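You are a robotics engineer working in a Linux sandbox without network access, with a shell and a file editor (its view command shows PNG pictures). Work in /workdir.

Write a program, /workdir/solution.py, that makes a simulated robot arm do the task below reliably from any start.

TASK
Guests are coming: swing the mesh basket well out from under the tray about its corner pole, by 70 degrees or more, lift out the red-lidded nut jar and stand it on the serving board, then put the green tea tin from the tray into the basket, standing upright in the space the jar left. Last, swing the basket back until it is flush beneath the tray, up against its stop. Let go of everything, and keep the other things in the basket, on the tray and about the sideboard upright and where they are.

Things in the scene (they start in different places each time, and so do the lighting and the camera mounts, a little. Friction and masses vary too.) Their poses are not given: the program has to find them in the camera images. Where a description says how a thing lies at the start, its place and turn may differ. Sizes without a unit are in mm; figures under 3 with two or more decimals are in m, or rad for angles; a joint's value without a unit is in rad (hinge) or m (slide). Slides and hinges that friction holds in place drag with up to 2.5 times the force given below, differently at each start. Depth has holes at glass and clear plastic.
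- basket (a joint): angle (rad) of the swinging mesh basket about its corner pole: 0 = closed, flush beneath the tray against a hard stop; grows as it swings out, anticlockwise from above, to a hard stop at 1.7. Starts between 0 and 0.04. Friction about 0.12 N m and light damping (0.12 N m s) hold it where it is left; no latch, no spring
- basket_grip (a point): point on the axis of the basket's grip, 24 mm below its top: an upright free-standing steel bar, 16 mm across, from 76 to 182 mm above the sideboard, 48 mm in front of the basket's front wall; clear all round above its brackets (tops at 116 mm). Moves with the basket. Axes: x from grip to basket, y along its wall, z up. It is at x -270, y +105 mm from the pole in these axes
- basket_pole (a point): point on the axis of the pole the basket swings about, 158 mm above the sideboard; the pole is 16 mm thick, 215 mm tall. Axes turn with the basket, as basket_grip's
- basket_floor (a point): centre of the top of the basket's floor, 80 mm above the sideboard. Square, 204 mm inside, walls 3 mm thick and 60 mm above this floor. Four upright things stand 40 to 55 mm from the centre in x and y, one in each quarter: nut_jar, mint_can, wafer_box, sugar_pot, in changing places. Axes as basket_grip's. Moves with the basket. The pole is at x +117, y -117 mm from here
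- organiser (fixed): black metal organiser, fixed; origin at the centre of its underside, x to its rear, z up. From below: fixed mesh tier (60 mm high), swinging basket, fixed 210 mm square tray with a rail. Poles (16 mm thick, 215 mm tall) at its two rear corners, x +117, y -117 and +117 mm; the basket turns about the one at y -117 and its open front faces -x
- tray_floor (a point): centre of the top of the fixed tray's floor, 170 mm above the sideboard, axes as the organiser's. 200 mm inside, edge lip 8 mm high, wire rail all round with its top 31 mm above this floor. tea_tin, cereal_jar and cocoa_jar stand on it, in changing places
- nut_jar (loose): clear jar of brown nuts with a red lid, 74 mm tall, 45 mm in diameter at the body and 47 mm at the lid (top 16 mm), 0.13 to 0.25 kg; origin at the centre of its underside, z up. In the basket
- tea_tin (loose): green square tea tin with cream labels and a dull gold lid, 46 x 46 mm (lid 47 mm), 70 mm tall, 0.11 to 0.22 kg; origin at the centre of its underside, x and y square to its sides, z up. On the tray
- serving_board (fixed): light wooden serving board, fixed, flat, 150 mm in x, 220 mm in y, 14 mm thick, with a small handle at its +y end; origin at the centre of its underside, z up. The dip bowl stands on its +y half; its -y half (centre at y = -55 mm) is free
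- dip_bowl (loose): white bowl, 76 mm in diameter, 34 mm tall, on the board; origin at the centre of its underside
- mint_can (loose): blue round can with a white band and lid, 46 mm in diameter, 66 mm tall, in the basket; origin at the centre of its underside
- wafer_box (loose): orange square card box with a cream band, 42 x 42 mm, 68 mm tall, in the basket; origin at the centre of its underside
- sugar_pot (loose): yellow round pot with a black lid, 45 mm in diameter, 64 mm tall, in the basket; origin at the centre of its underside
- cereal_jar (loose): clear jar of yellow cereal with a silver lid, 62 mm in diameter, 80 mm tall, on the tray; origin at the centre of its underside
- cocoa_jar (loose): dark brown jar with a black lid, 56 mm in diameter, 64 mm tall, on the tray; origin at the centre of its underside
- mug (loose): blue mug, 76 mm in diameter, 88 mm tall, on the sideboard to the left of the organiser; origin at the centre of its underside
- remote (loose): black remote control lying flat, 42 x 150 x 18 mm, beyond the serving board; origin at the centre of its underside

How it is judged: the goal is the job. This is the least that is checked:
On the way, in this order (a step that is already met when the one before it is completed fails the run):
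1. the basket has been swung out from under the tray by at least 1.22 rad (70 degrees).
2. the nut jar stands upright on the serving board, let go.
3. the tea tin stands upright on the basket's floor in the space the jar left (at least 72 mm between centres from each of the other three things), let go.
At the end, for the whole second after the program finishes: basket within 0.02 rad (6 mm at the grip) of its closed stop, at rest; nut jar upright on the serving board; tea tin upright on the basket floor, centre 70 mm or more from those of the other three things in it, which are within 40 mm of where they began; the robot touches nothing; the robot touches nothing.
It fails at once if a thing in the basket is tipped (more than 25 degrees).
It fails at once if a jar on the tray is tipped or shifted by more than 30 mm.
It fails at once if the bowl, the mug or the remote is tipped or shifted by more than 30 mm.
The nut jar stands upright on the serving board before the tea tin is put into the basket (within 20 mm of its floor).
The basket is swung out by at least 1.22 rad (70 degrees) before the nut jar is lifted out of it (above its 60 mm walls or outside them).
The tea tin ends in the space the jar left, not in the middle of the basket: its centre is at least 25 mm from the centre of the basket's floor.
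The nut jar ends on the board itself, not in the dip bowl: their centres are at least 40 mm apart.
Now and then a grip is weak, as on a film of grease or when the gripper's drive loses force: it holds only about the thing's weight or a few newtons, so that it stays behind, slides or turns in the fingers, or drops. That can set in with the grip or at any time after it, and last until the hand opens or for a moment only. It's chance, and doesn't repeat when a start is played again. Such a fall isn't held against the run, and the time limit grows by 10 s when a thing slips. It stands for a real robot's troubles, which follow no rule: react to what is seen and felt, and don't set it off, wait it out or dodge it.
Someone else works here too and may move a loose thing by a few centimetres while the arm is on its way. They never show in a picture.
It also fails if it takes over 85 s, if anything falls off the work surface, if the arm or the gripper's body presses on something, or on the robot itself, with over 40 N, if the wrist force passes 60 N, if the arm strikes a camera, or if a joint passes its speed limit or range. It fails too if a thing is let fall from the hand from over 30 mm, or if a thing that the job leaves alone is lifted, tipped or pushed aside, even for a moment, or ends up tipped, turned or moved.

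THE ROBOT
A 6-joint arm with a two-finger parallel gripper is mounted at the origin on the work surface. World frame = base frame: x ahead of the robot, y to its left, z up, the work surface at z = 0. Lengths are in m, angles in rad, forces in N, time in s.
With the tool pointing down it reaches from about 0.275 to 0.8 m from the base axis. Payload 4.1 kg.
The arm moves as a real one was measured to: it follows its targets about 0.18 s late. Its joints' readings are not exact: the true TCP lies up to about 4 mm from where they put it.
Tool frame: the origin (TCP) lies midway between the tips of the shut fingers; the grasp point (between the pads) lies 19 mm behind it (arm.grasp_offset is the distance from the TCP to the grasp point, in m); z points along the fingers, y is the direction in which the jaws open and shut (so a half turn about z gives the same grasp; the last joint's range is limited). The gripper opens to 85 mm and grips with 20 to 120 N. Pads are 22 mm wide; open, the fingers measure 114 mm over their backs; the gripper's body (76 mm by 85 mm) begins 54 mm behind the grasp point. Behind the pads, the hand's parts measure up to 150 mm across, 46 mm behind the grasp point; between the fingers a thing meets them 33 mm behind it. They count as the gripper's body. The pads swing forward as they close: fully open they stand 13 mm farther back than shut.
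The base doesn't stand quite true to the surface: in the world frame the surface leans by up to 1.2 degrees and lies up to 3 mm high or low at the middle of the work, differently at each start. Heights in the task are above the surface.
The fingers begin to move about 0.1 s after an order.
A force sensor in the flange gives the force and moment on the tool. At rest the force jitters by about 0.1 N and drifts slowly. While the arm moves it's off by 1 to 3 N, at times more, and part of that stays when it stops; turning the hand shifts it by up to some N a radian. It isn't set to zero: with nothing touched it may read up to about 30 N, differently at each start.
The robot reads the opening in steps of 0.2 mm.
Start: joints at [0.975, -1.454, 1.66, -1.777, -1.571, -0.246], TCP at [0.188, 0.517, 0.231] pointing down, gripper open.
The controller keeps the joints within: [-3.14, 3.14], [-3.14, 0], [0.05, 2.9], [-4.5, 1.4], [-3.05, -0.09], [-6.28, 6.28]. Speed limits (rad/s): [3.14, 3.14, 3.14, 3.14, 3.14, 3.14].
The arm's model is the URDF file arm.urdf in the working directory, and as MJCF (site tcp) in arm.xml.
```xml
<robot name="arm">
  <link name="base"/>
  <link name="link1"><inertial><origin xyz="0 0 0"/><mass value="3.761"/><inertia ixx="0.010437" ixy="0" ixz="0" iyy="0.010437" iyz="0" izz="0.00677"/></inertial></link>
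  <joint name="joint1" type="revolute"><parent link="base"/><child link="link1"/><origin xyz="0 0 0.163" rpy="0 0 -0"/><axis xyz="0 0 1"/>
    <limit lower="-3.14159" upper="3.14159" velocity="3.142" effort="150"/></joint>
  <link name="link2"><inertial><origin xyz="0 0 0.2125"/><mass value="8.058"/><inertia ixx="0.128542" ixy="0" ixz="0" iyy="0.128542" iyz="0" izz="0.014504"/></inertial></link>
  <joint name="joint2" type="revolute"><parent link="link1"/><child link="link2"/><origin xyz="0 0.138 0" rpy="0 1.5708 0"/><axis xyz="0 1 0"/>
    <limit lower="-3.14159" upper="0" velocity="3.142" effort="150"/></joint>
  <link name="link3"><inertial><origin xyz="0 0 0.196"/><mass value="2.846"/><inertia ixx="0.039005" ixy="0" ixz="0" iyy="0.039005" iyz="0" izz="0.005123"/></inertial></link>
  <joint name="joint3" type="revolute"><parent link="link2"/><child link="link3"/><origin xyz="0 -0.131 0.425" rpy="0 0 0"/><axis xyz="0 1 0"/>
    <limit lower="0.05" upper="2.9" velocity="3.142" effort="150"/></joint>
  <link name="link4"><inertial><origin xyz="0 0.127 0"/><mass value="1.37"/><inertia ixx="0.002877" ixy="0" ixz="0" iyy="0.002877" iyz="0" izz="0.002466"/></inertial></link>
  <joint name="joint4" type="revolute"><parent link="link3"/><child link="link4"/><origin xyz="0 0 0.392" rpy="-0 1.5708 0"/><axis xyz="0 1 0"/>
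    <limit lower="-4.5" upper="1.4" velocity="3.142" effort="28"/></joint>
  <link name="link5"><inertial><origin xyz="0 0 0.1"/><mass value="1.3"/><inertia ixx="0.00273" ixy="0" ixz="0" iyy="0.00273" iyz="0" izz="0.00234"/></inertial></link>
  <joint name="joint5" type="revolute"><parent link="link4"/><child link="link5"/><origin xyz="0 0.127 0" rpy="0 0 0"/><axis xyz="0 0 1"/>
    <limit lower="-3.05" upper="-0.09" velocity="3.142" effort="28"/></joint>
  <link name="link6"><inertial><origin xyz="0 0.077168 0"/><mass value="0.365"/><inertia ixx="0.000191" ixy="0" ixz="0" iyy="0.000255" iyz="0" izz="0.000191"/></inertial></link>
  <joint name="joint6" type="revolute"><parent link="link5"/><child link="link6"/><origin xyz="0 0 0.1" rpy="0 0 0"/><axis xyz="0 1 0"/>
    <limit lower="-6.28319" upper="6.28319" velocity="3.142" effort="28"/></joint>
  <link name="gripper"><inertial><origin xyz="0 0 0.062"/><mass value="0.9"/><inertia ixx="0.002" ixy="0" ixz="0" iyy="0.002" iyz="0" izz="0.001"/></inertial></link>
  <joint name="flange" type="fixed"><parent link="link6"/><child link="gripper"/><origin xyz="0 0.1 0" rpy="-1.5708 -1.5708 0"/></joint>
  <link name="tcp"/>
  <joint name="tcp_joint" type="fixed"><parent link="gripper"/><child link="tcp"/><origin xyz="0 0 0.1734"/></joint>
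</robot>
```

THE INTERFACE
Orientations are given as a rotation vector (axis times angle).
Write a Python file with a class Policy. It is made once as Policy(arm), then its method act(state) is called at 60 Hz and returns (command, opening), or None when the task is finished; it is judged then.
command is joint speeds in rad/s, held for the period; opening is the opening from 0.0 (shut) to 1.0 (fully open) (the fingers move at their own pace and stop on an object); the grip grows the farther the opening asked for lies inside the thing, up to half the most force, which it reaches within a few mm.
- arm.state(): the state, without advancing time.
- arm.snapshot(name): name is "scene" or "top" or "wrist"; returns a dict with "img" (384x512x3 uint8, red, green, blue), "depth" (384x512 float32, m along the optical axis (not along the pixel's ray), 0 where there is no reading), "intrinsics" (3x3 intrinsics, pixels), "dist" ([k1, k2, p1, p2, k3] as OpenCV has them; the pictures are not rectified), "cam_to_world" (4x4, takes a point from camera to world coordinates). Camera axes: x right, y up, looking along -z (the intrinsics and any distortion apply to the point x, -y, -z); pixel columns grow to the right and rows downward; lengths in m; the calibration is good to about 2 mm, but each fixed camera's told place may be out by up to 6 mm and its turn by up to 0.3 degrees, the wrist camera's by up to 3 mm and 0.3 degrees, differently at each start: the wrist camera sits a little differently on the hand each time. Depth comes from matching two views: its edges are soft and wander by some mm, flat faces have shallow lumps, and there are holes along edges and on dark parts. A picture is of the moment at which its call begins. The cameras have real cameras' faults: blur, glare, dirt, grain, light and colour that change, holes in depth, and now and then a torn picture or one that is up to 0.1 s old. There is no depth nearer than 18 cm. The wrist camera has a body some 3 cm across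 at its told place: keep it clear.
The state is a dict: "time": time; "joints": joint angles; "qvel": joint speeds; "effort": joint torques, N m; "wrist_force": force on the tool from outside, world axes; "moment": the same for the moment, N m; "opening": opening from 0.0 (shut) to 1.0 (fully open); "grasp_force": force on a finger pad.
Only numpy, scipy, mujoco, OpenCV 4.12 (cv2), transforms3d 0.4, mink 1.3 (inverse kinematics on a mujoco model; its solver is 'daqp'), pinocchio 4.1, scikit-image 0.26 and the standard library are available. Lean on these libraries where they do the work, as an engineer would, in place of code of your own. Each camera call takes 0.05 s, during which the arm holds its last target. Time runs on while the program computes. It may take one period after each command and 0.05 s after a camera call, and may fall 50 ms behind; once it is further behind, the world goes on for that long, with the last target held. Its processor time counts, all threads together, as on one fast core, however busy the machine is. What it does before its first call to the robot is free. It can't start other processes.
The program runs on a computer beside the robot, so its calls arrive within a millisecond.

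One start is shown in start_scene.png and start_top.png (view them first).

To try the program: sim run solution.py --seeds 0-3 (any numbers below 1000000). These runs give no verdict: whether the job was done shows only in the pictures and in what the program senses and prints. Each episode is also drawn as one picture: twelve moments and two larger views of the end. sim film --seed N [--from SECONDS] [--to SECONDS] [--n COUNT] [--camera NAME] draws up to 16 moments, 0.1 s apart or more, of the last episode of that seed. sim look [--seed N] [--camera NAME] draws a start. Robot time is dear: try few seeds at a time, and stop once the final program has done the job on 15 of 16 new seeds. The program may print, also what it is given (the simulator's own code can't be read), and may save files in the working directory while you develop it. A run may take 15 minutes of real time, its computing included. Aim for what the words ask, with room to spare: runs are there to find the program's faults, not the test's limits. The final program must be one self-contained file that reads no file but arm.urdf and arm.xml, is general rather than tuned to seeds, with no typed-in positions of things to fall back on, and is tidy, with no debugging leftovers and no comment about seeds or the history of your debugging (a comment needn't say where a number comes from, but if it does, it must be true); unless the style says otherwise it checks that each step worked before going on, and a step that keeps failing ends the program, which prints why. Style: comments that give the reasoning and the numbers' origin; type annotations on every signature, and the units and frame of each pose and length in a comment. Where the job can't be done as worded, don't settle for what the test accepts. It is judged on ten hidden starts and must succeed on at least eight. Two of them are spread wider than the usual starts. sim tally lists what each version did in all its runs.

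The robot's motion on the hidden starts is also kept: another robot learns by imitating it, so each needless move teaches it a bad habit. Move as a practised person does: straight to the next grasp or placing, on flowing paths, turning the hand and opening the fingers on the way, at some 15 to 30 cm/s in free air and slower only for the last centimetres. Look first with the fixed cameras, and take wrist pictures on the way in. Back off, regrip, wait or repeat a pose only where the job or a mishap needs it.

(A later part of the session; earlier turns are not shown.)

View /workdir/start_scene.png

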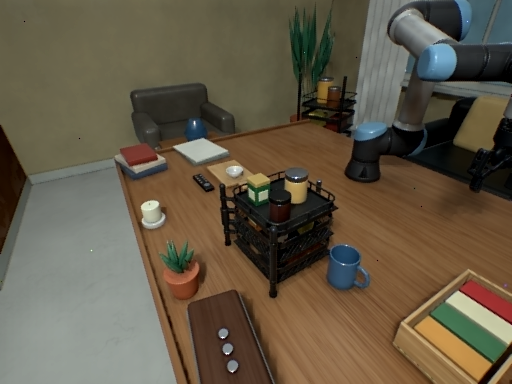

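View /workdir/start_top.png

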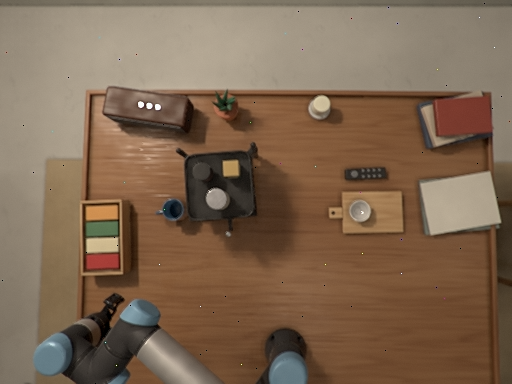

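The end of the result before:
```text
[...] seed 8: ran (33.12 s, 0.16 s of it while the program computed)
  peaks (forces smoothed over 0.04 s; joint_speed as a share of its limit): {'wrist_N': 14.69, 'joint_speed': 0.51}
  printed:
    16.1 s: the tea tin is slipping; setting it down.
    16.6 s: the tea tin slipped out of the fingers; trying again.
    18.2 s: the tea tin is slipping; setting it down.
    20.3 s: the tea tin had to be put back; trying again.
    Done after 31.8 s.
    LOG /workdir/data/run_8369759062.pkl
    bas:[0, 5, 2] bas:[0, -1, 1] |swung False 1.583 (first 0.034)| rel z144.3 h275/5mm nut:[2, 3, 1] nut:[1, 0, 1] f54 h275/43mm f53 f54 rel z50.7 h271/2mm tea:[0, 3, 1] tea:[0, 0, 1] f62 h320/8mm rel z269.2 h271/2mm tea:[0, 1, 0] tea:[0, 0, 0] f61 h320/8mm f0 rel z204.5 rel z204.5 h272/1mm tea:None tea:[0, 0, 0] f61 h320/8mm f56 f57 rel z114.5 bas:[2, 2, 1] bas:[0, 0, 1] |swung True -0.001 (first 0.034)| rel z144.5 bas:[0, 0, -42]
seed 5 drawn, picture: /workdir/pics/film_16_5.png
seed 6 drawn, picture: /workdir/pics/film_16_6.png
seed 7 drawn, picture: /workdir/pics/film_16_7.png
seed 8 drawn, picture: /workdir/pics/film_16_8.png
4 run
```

```bash
cd /workdir; python - <<'E'
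import pickle,numpy as np
for f,a,b in (('8353675708',9.9,10.7),('8369759062',16.0,16.7),('8369759062',17.9,18.4)):
  L,S=pickle.load(open(f'/workdir/data/run_{f}.pkl','rb'))
  print(f)
  for s,c,p,T in L[::2]:
    if a<s['time']<b: print('%.3f'%s['time'],'%.1f %.1f'%(s['opening']*85,s['grasp_force']),np.round(s['wrist_force'],1),np.round(p[:3],3))
E
python dev/plot.py data/run_8369759062.pkl; python dev/show.py data/run_8369759062.pkl 'range(7,22)'; sim film --seed 7 --from 10 --to 16 --n 12 --camera top
```

View /workdir/pics/c.png

View /workdir/pics/a.png

View /workdir/pics/film_16_7.png

```text
8353675708
9.908 45.6 39.4 [-8.3  9.3  0.7] [ 0.47  -0.293  0.186]
9.942 45.8 32.5 [-8.2  8.5 -0. ] [ 0.469 -0.293  0.179]
9.975 45.8 30.5 [-8.7  8.3 -0.4] [ 0.469 -0.293  0.17 ]
10.008 45.8 29.9 [-8.5  7.5  0.4] [ 0.469 -0.293  0.166]
10.042 45.8 29.8 [-8.2  8.3  0.7] [ 0.469 -0.293  0.165]
10.075 45.8 29.7 [-8.3  8.1 -0.3] [ 0.469 -0.293  0.163]
10.108 45.8 29.6 [-8.1  8.3 -1.5] [ 0.469 -0.293  0.159]
10.142 45.8 29.6 [-7.4  8.4 -1. ] [ 0.469 -0.293  0.155]
10.175 45.8 29.6 [-7.5  8.5 -0.8] [ 0.469 -0.293  0.15 ]
10.208 45.8 29.7 [-7.8  7.8 -0.1] [ 0.469 -0.293  0.144]
10.242 45.8 29.7 [-7.3  8.3  0.6] [ 0.469 -0.293  0.137]
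10.275 45.8 29.7 [-7.   8.8  0.7] [ 0.469 -0.293  0.13 ]
10.308 45.8 29.7 [-7.8  8.3  0.9] [ 0.469 -0.293  0.123]
10.342 45.8 29.7 [-7.8  8.5  0.3] [ 0.469 -0.293  0.117]
10.375 45.8 29.7 [-7.8  8.7 -0.2] [ 0.469 -0.293  0.113]
10.408 45.8 29.7 [-8.4  8.6 -0.7] [ 0.469 -0.293  0.109]
10.442 45.8 29.7 [-7.5  8.9 -1.8] [ 0.469 -0.293  0.105]
10.475 45.8 29.7 [-7.   9.6 -0.5] [ 0.469 -0.293  0.102]
10.508 45.8 29.7 [-7.6  9.5 -1.1] [ 0.469 -0.293  0.098]
10.542 45.8 29.7 [-6.7  9.5 -1.1] [ 0.469 -0.293  0.094]
10.575 45.8 29.7 [-7.3  8.4 -0.3] [ 0.469 -0.293  0.091]
10.608 45.8 29.7 [-7.6  8.5 -0.4] [ 0.469 -0.293  0.087]
10.642 45.8 29.7 [-8.   7.4 -0.3] [ 0.469 -0.293  0.084]
10.675 45.8 29.7 [-7.4  8.3 -0.7] [ 0.469 -0.293  0.082]
8369759062
16.025 46.1 61.4 [ 3.6  8.3 10.1] [0.625 0.127 0.213]
16.058 46.1 61.9 [3.4 8.1 6.9] [0.625 0.127 0.218]
16.092 46.1 61.9 [2.8 7.9 6.2] [0.625 0.127 0.224]
16.125 46.6 19.3 [3.1 8.4 6.4] [0.624 0.127 0.208]
16.158 46.6 8.1 [2.9 8.2 7.3] [0.624 0.127 0.209]
16.192 46.6 5.7 [ 2.7  8.3 10.9] [0.624 0.127 0.211]
16.225 46.6 5.6 [ 1.9  7.8 11.5] [0.624 0.127 0.214]
16.258 46.6 5.4 [ 1.8  7.9 10. ] [0.624 0.127 0.218]
16.292 46.6 5.4 [2.6 8.1 8.8] [0.624 0.127 0.223]
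16.325 46.6 5.5 [3.5 7.9 8. ] [0.624 0.127 0.229]
16.358 46.8 5.3 [3.9 8.6 7.5] [0.624 0.127 0.236]
16.392 46.8 5.1 [3.9 8.5 7.4] [0.624 0.127 0.244]
16.425 46.8 4.6 [3.5 8.2 6.7] [0.624 0.127 0.251]
16.458 46.8 3.9 [3.1 9.4 7.3] [0.625 0.127 0.257]
16.492 46.8 2.7 [2.8 9.2 8.1] [0.625 0.127 0.262]
16.525 46.6 2.3 [2.3 8.5 8.3] [0.625 0.127 0.266]
16.558 43.4 0.0 [2.9 7.5 9.1] [0.625 0.127 0.269]
16.592 38.5 0.0 [ 3.2  8.  10.2] [0.625 0.127 0.269]
16.625 37.1 0.0 [3.  8.  9.8] [0.625 0.127 0.269]
16.658 37.1 0.0 [2.8 8.2 9.7] [0.625 0.127 0.269]
16.692 38.3 0.0 [ 3.   8.4 10.9] [0.625 0.127 0.269]
8369759062
17.925 46.1 61.5 [3.2 7.6 9.6] [0.624 0.128 0.213]
17.958 46.1 61.5 [3.  8.1 6.9] [0.624 0.128 0.218]
17.992 46.1 61.5 [2.9 8.  6.3] [0.624 0.128 0.224]
18.025 46.1 61.5 [2.9 8.8 6.5] [0.624 0.128 0.23 ]
18.058 46.1 61.5 [3.4 8.6 5.8] [0.624 0.128 0.237]
18.092 46.1 61.5 [2.9 8.2 6.4] [0.624 0.128 0.244]
18.125 46.1 61.5 [3.  8.1 6.5] [0.624 0.128 0.25 ]
18.158 46.1 61.5 [4.  8.1 6.5] [0.624 0.128 0.257]
18.192 46.1 61.5 [2.3 7.7 6.5] [0.624 0.128 0.264]
18.225 46.1 61.5 [3.3 7.5 6.6] [0.624 0.128 0.236]
18.308 46.1 61.5 [3.4 7.5 8.5] [0.624 0.128 0.237]
18.342 46.1 61.6 [ 2.4  8.1 14.7] [0.624 0.128 0.24 ]
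18.375 46.1 61.6 [ 3.5  8.7 12.9] [0.624 0.128 0.244]
picture: /workdir/pics/part_0_7.png
```

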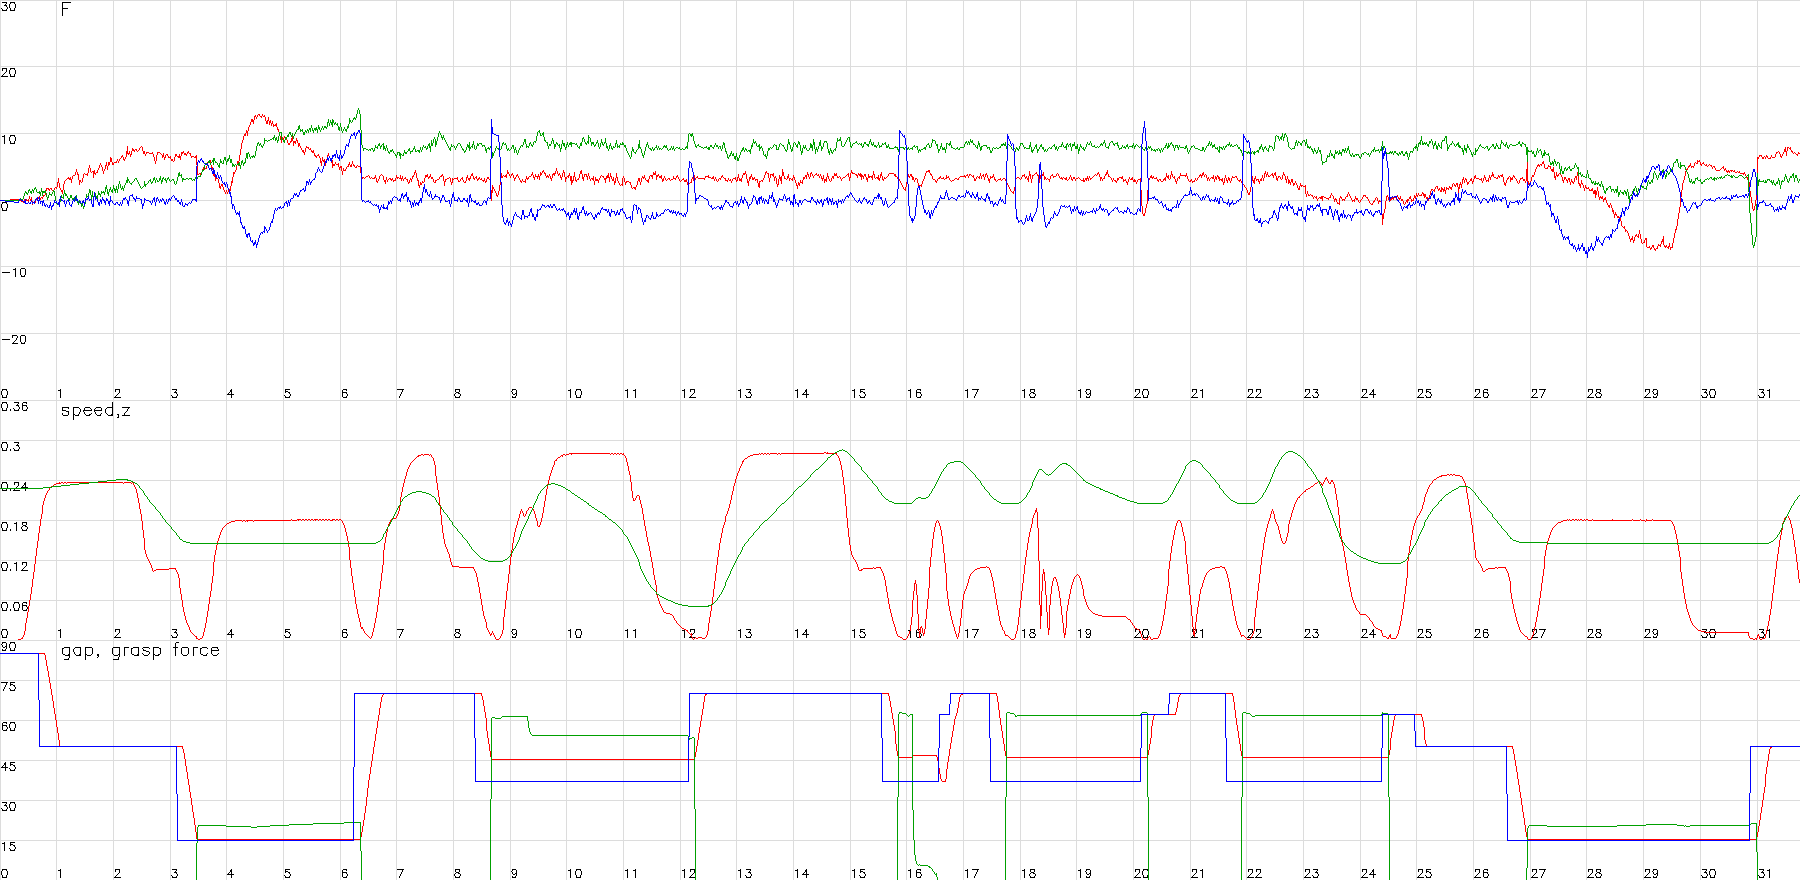

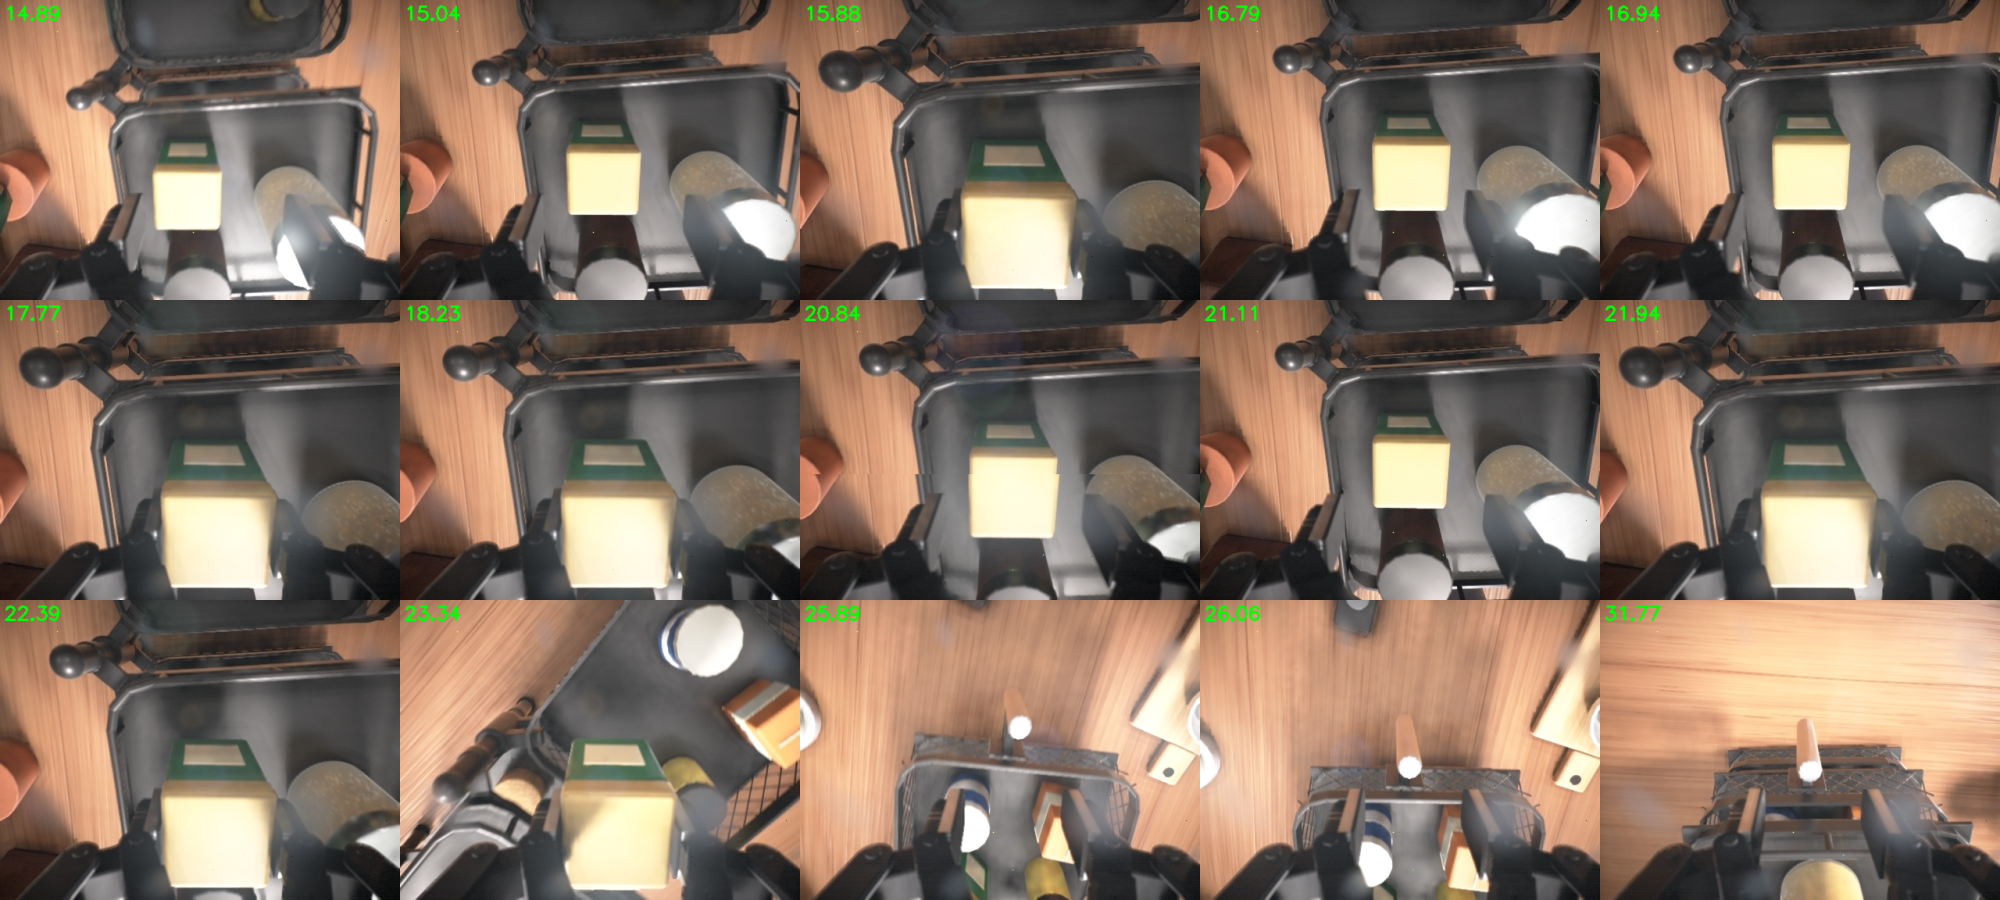

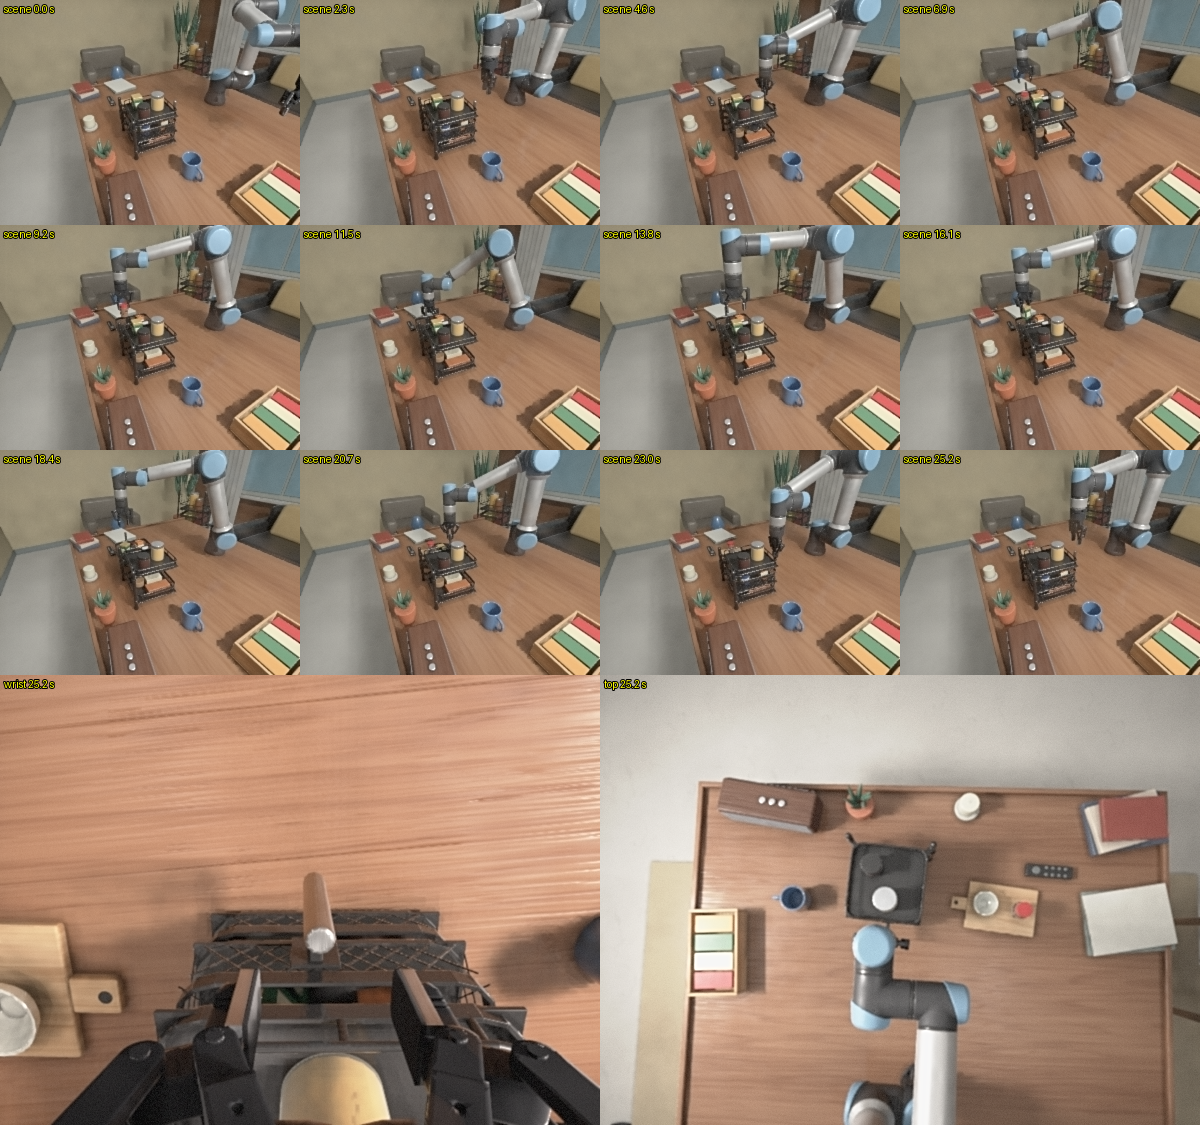

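View /workdir/pics/part_0_7.png

```bash
cd /workdir; cat > dev/t3.py <<'E'
import glob,pickle
from p import *
np.set_printoptions(precision=3,suppress=True,linewidth=170)
for f in sorted(glob.glob('data/run_*')):
    L,S=pickle.load(open(f,'rb'))
    s=merge_shots([x[3] for x in S[:3]]);r=pixel_rays(s);T=fit_table(make_view(s,r,np.eye(4)));sc=Scene(make_view(s,r,T))
    d=sc.destination(NUT_JAR)[:2];o=sc.organiser
    print(f,o.centre,round(o.yaw,2),sc.board.centre,round(sc.board.yaw,2),'to pole %.3f to grip %.3f'%(length(d-o.pole),length(d-o.on_basket(GRIP_FROM_POLE,1.58))))
E
python dev/t3.py
```

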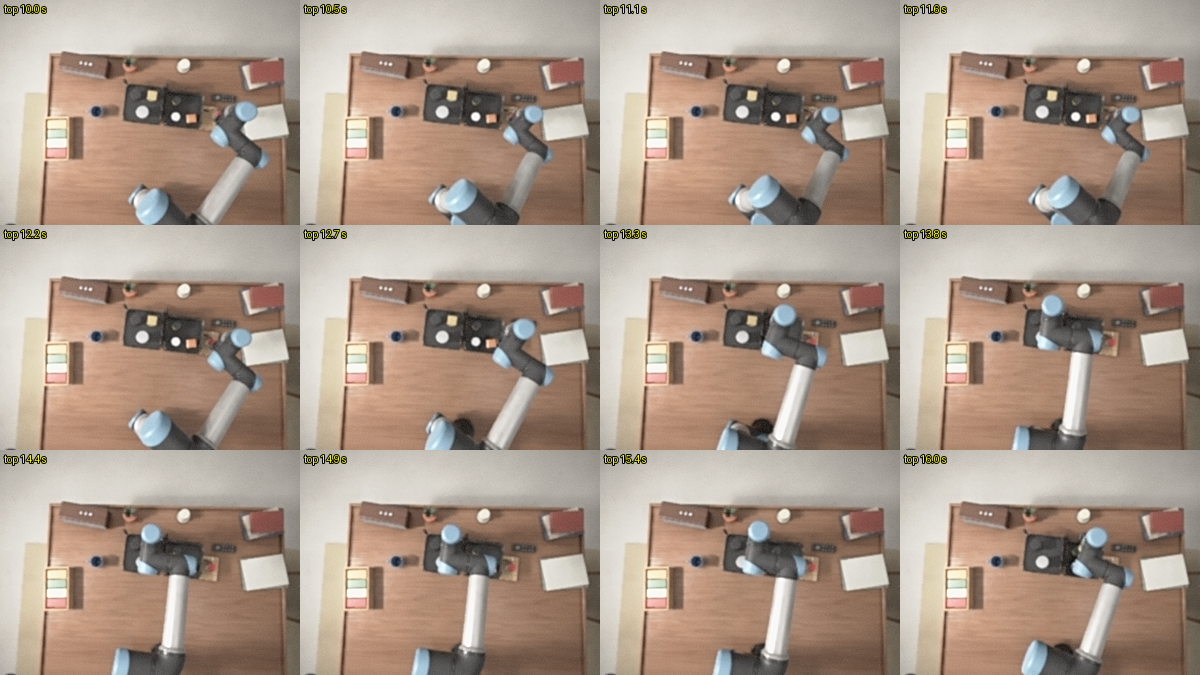

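```text
data/run_7548419877.pkl [0.618 0.21 ] -0.16 [ 0.368 -0.348] -0.1 to pole 0.594 to grip 0.308
data/run_7917806804.pkl [0.519 0.241] 0.03 [ 0.491 -0.226] -0.17 to pole 0.437 to grip 0.148
data/run_7920198075.pkl [0.612 0.25 ] -0.13 [ 0.521 -0.331] -0.03 to pole 0.541 to grip 0.256
data/run_7923148626.pkl [0.608 0.123] -0.13 [ 0.455 -0.337] -0.1 to pole 0.463 to grip 0.178
data/run_7938474107.pkl [0.543 0.232] 0.14 [ 0.358 -0.305] 0.03 to pole 0.584 to grip 0.326
data/run_8346578555.pkl [0.609 0.123] -0.07 [ 0.561 -0.232] -0.1 to pole 0.328 to grip 0.046
data/run_8347577605.pkl [0.57  0.238] -0.07 [ 0.437 -0.318] -0.03 to pole 0.544 to grip 0.254
data/run_8353675708.pkl [0.563 0.13 ] -0.03 [ 0.475 -0.238] -0.1 to pole 0.366 to grip 0.101
data/run_8369759062.pkl [0.576 0.167] 0.08 [ 0.368 -0.29 ] -0.24 to pole 0.532 to grip 0.295
```

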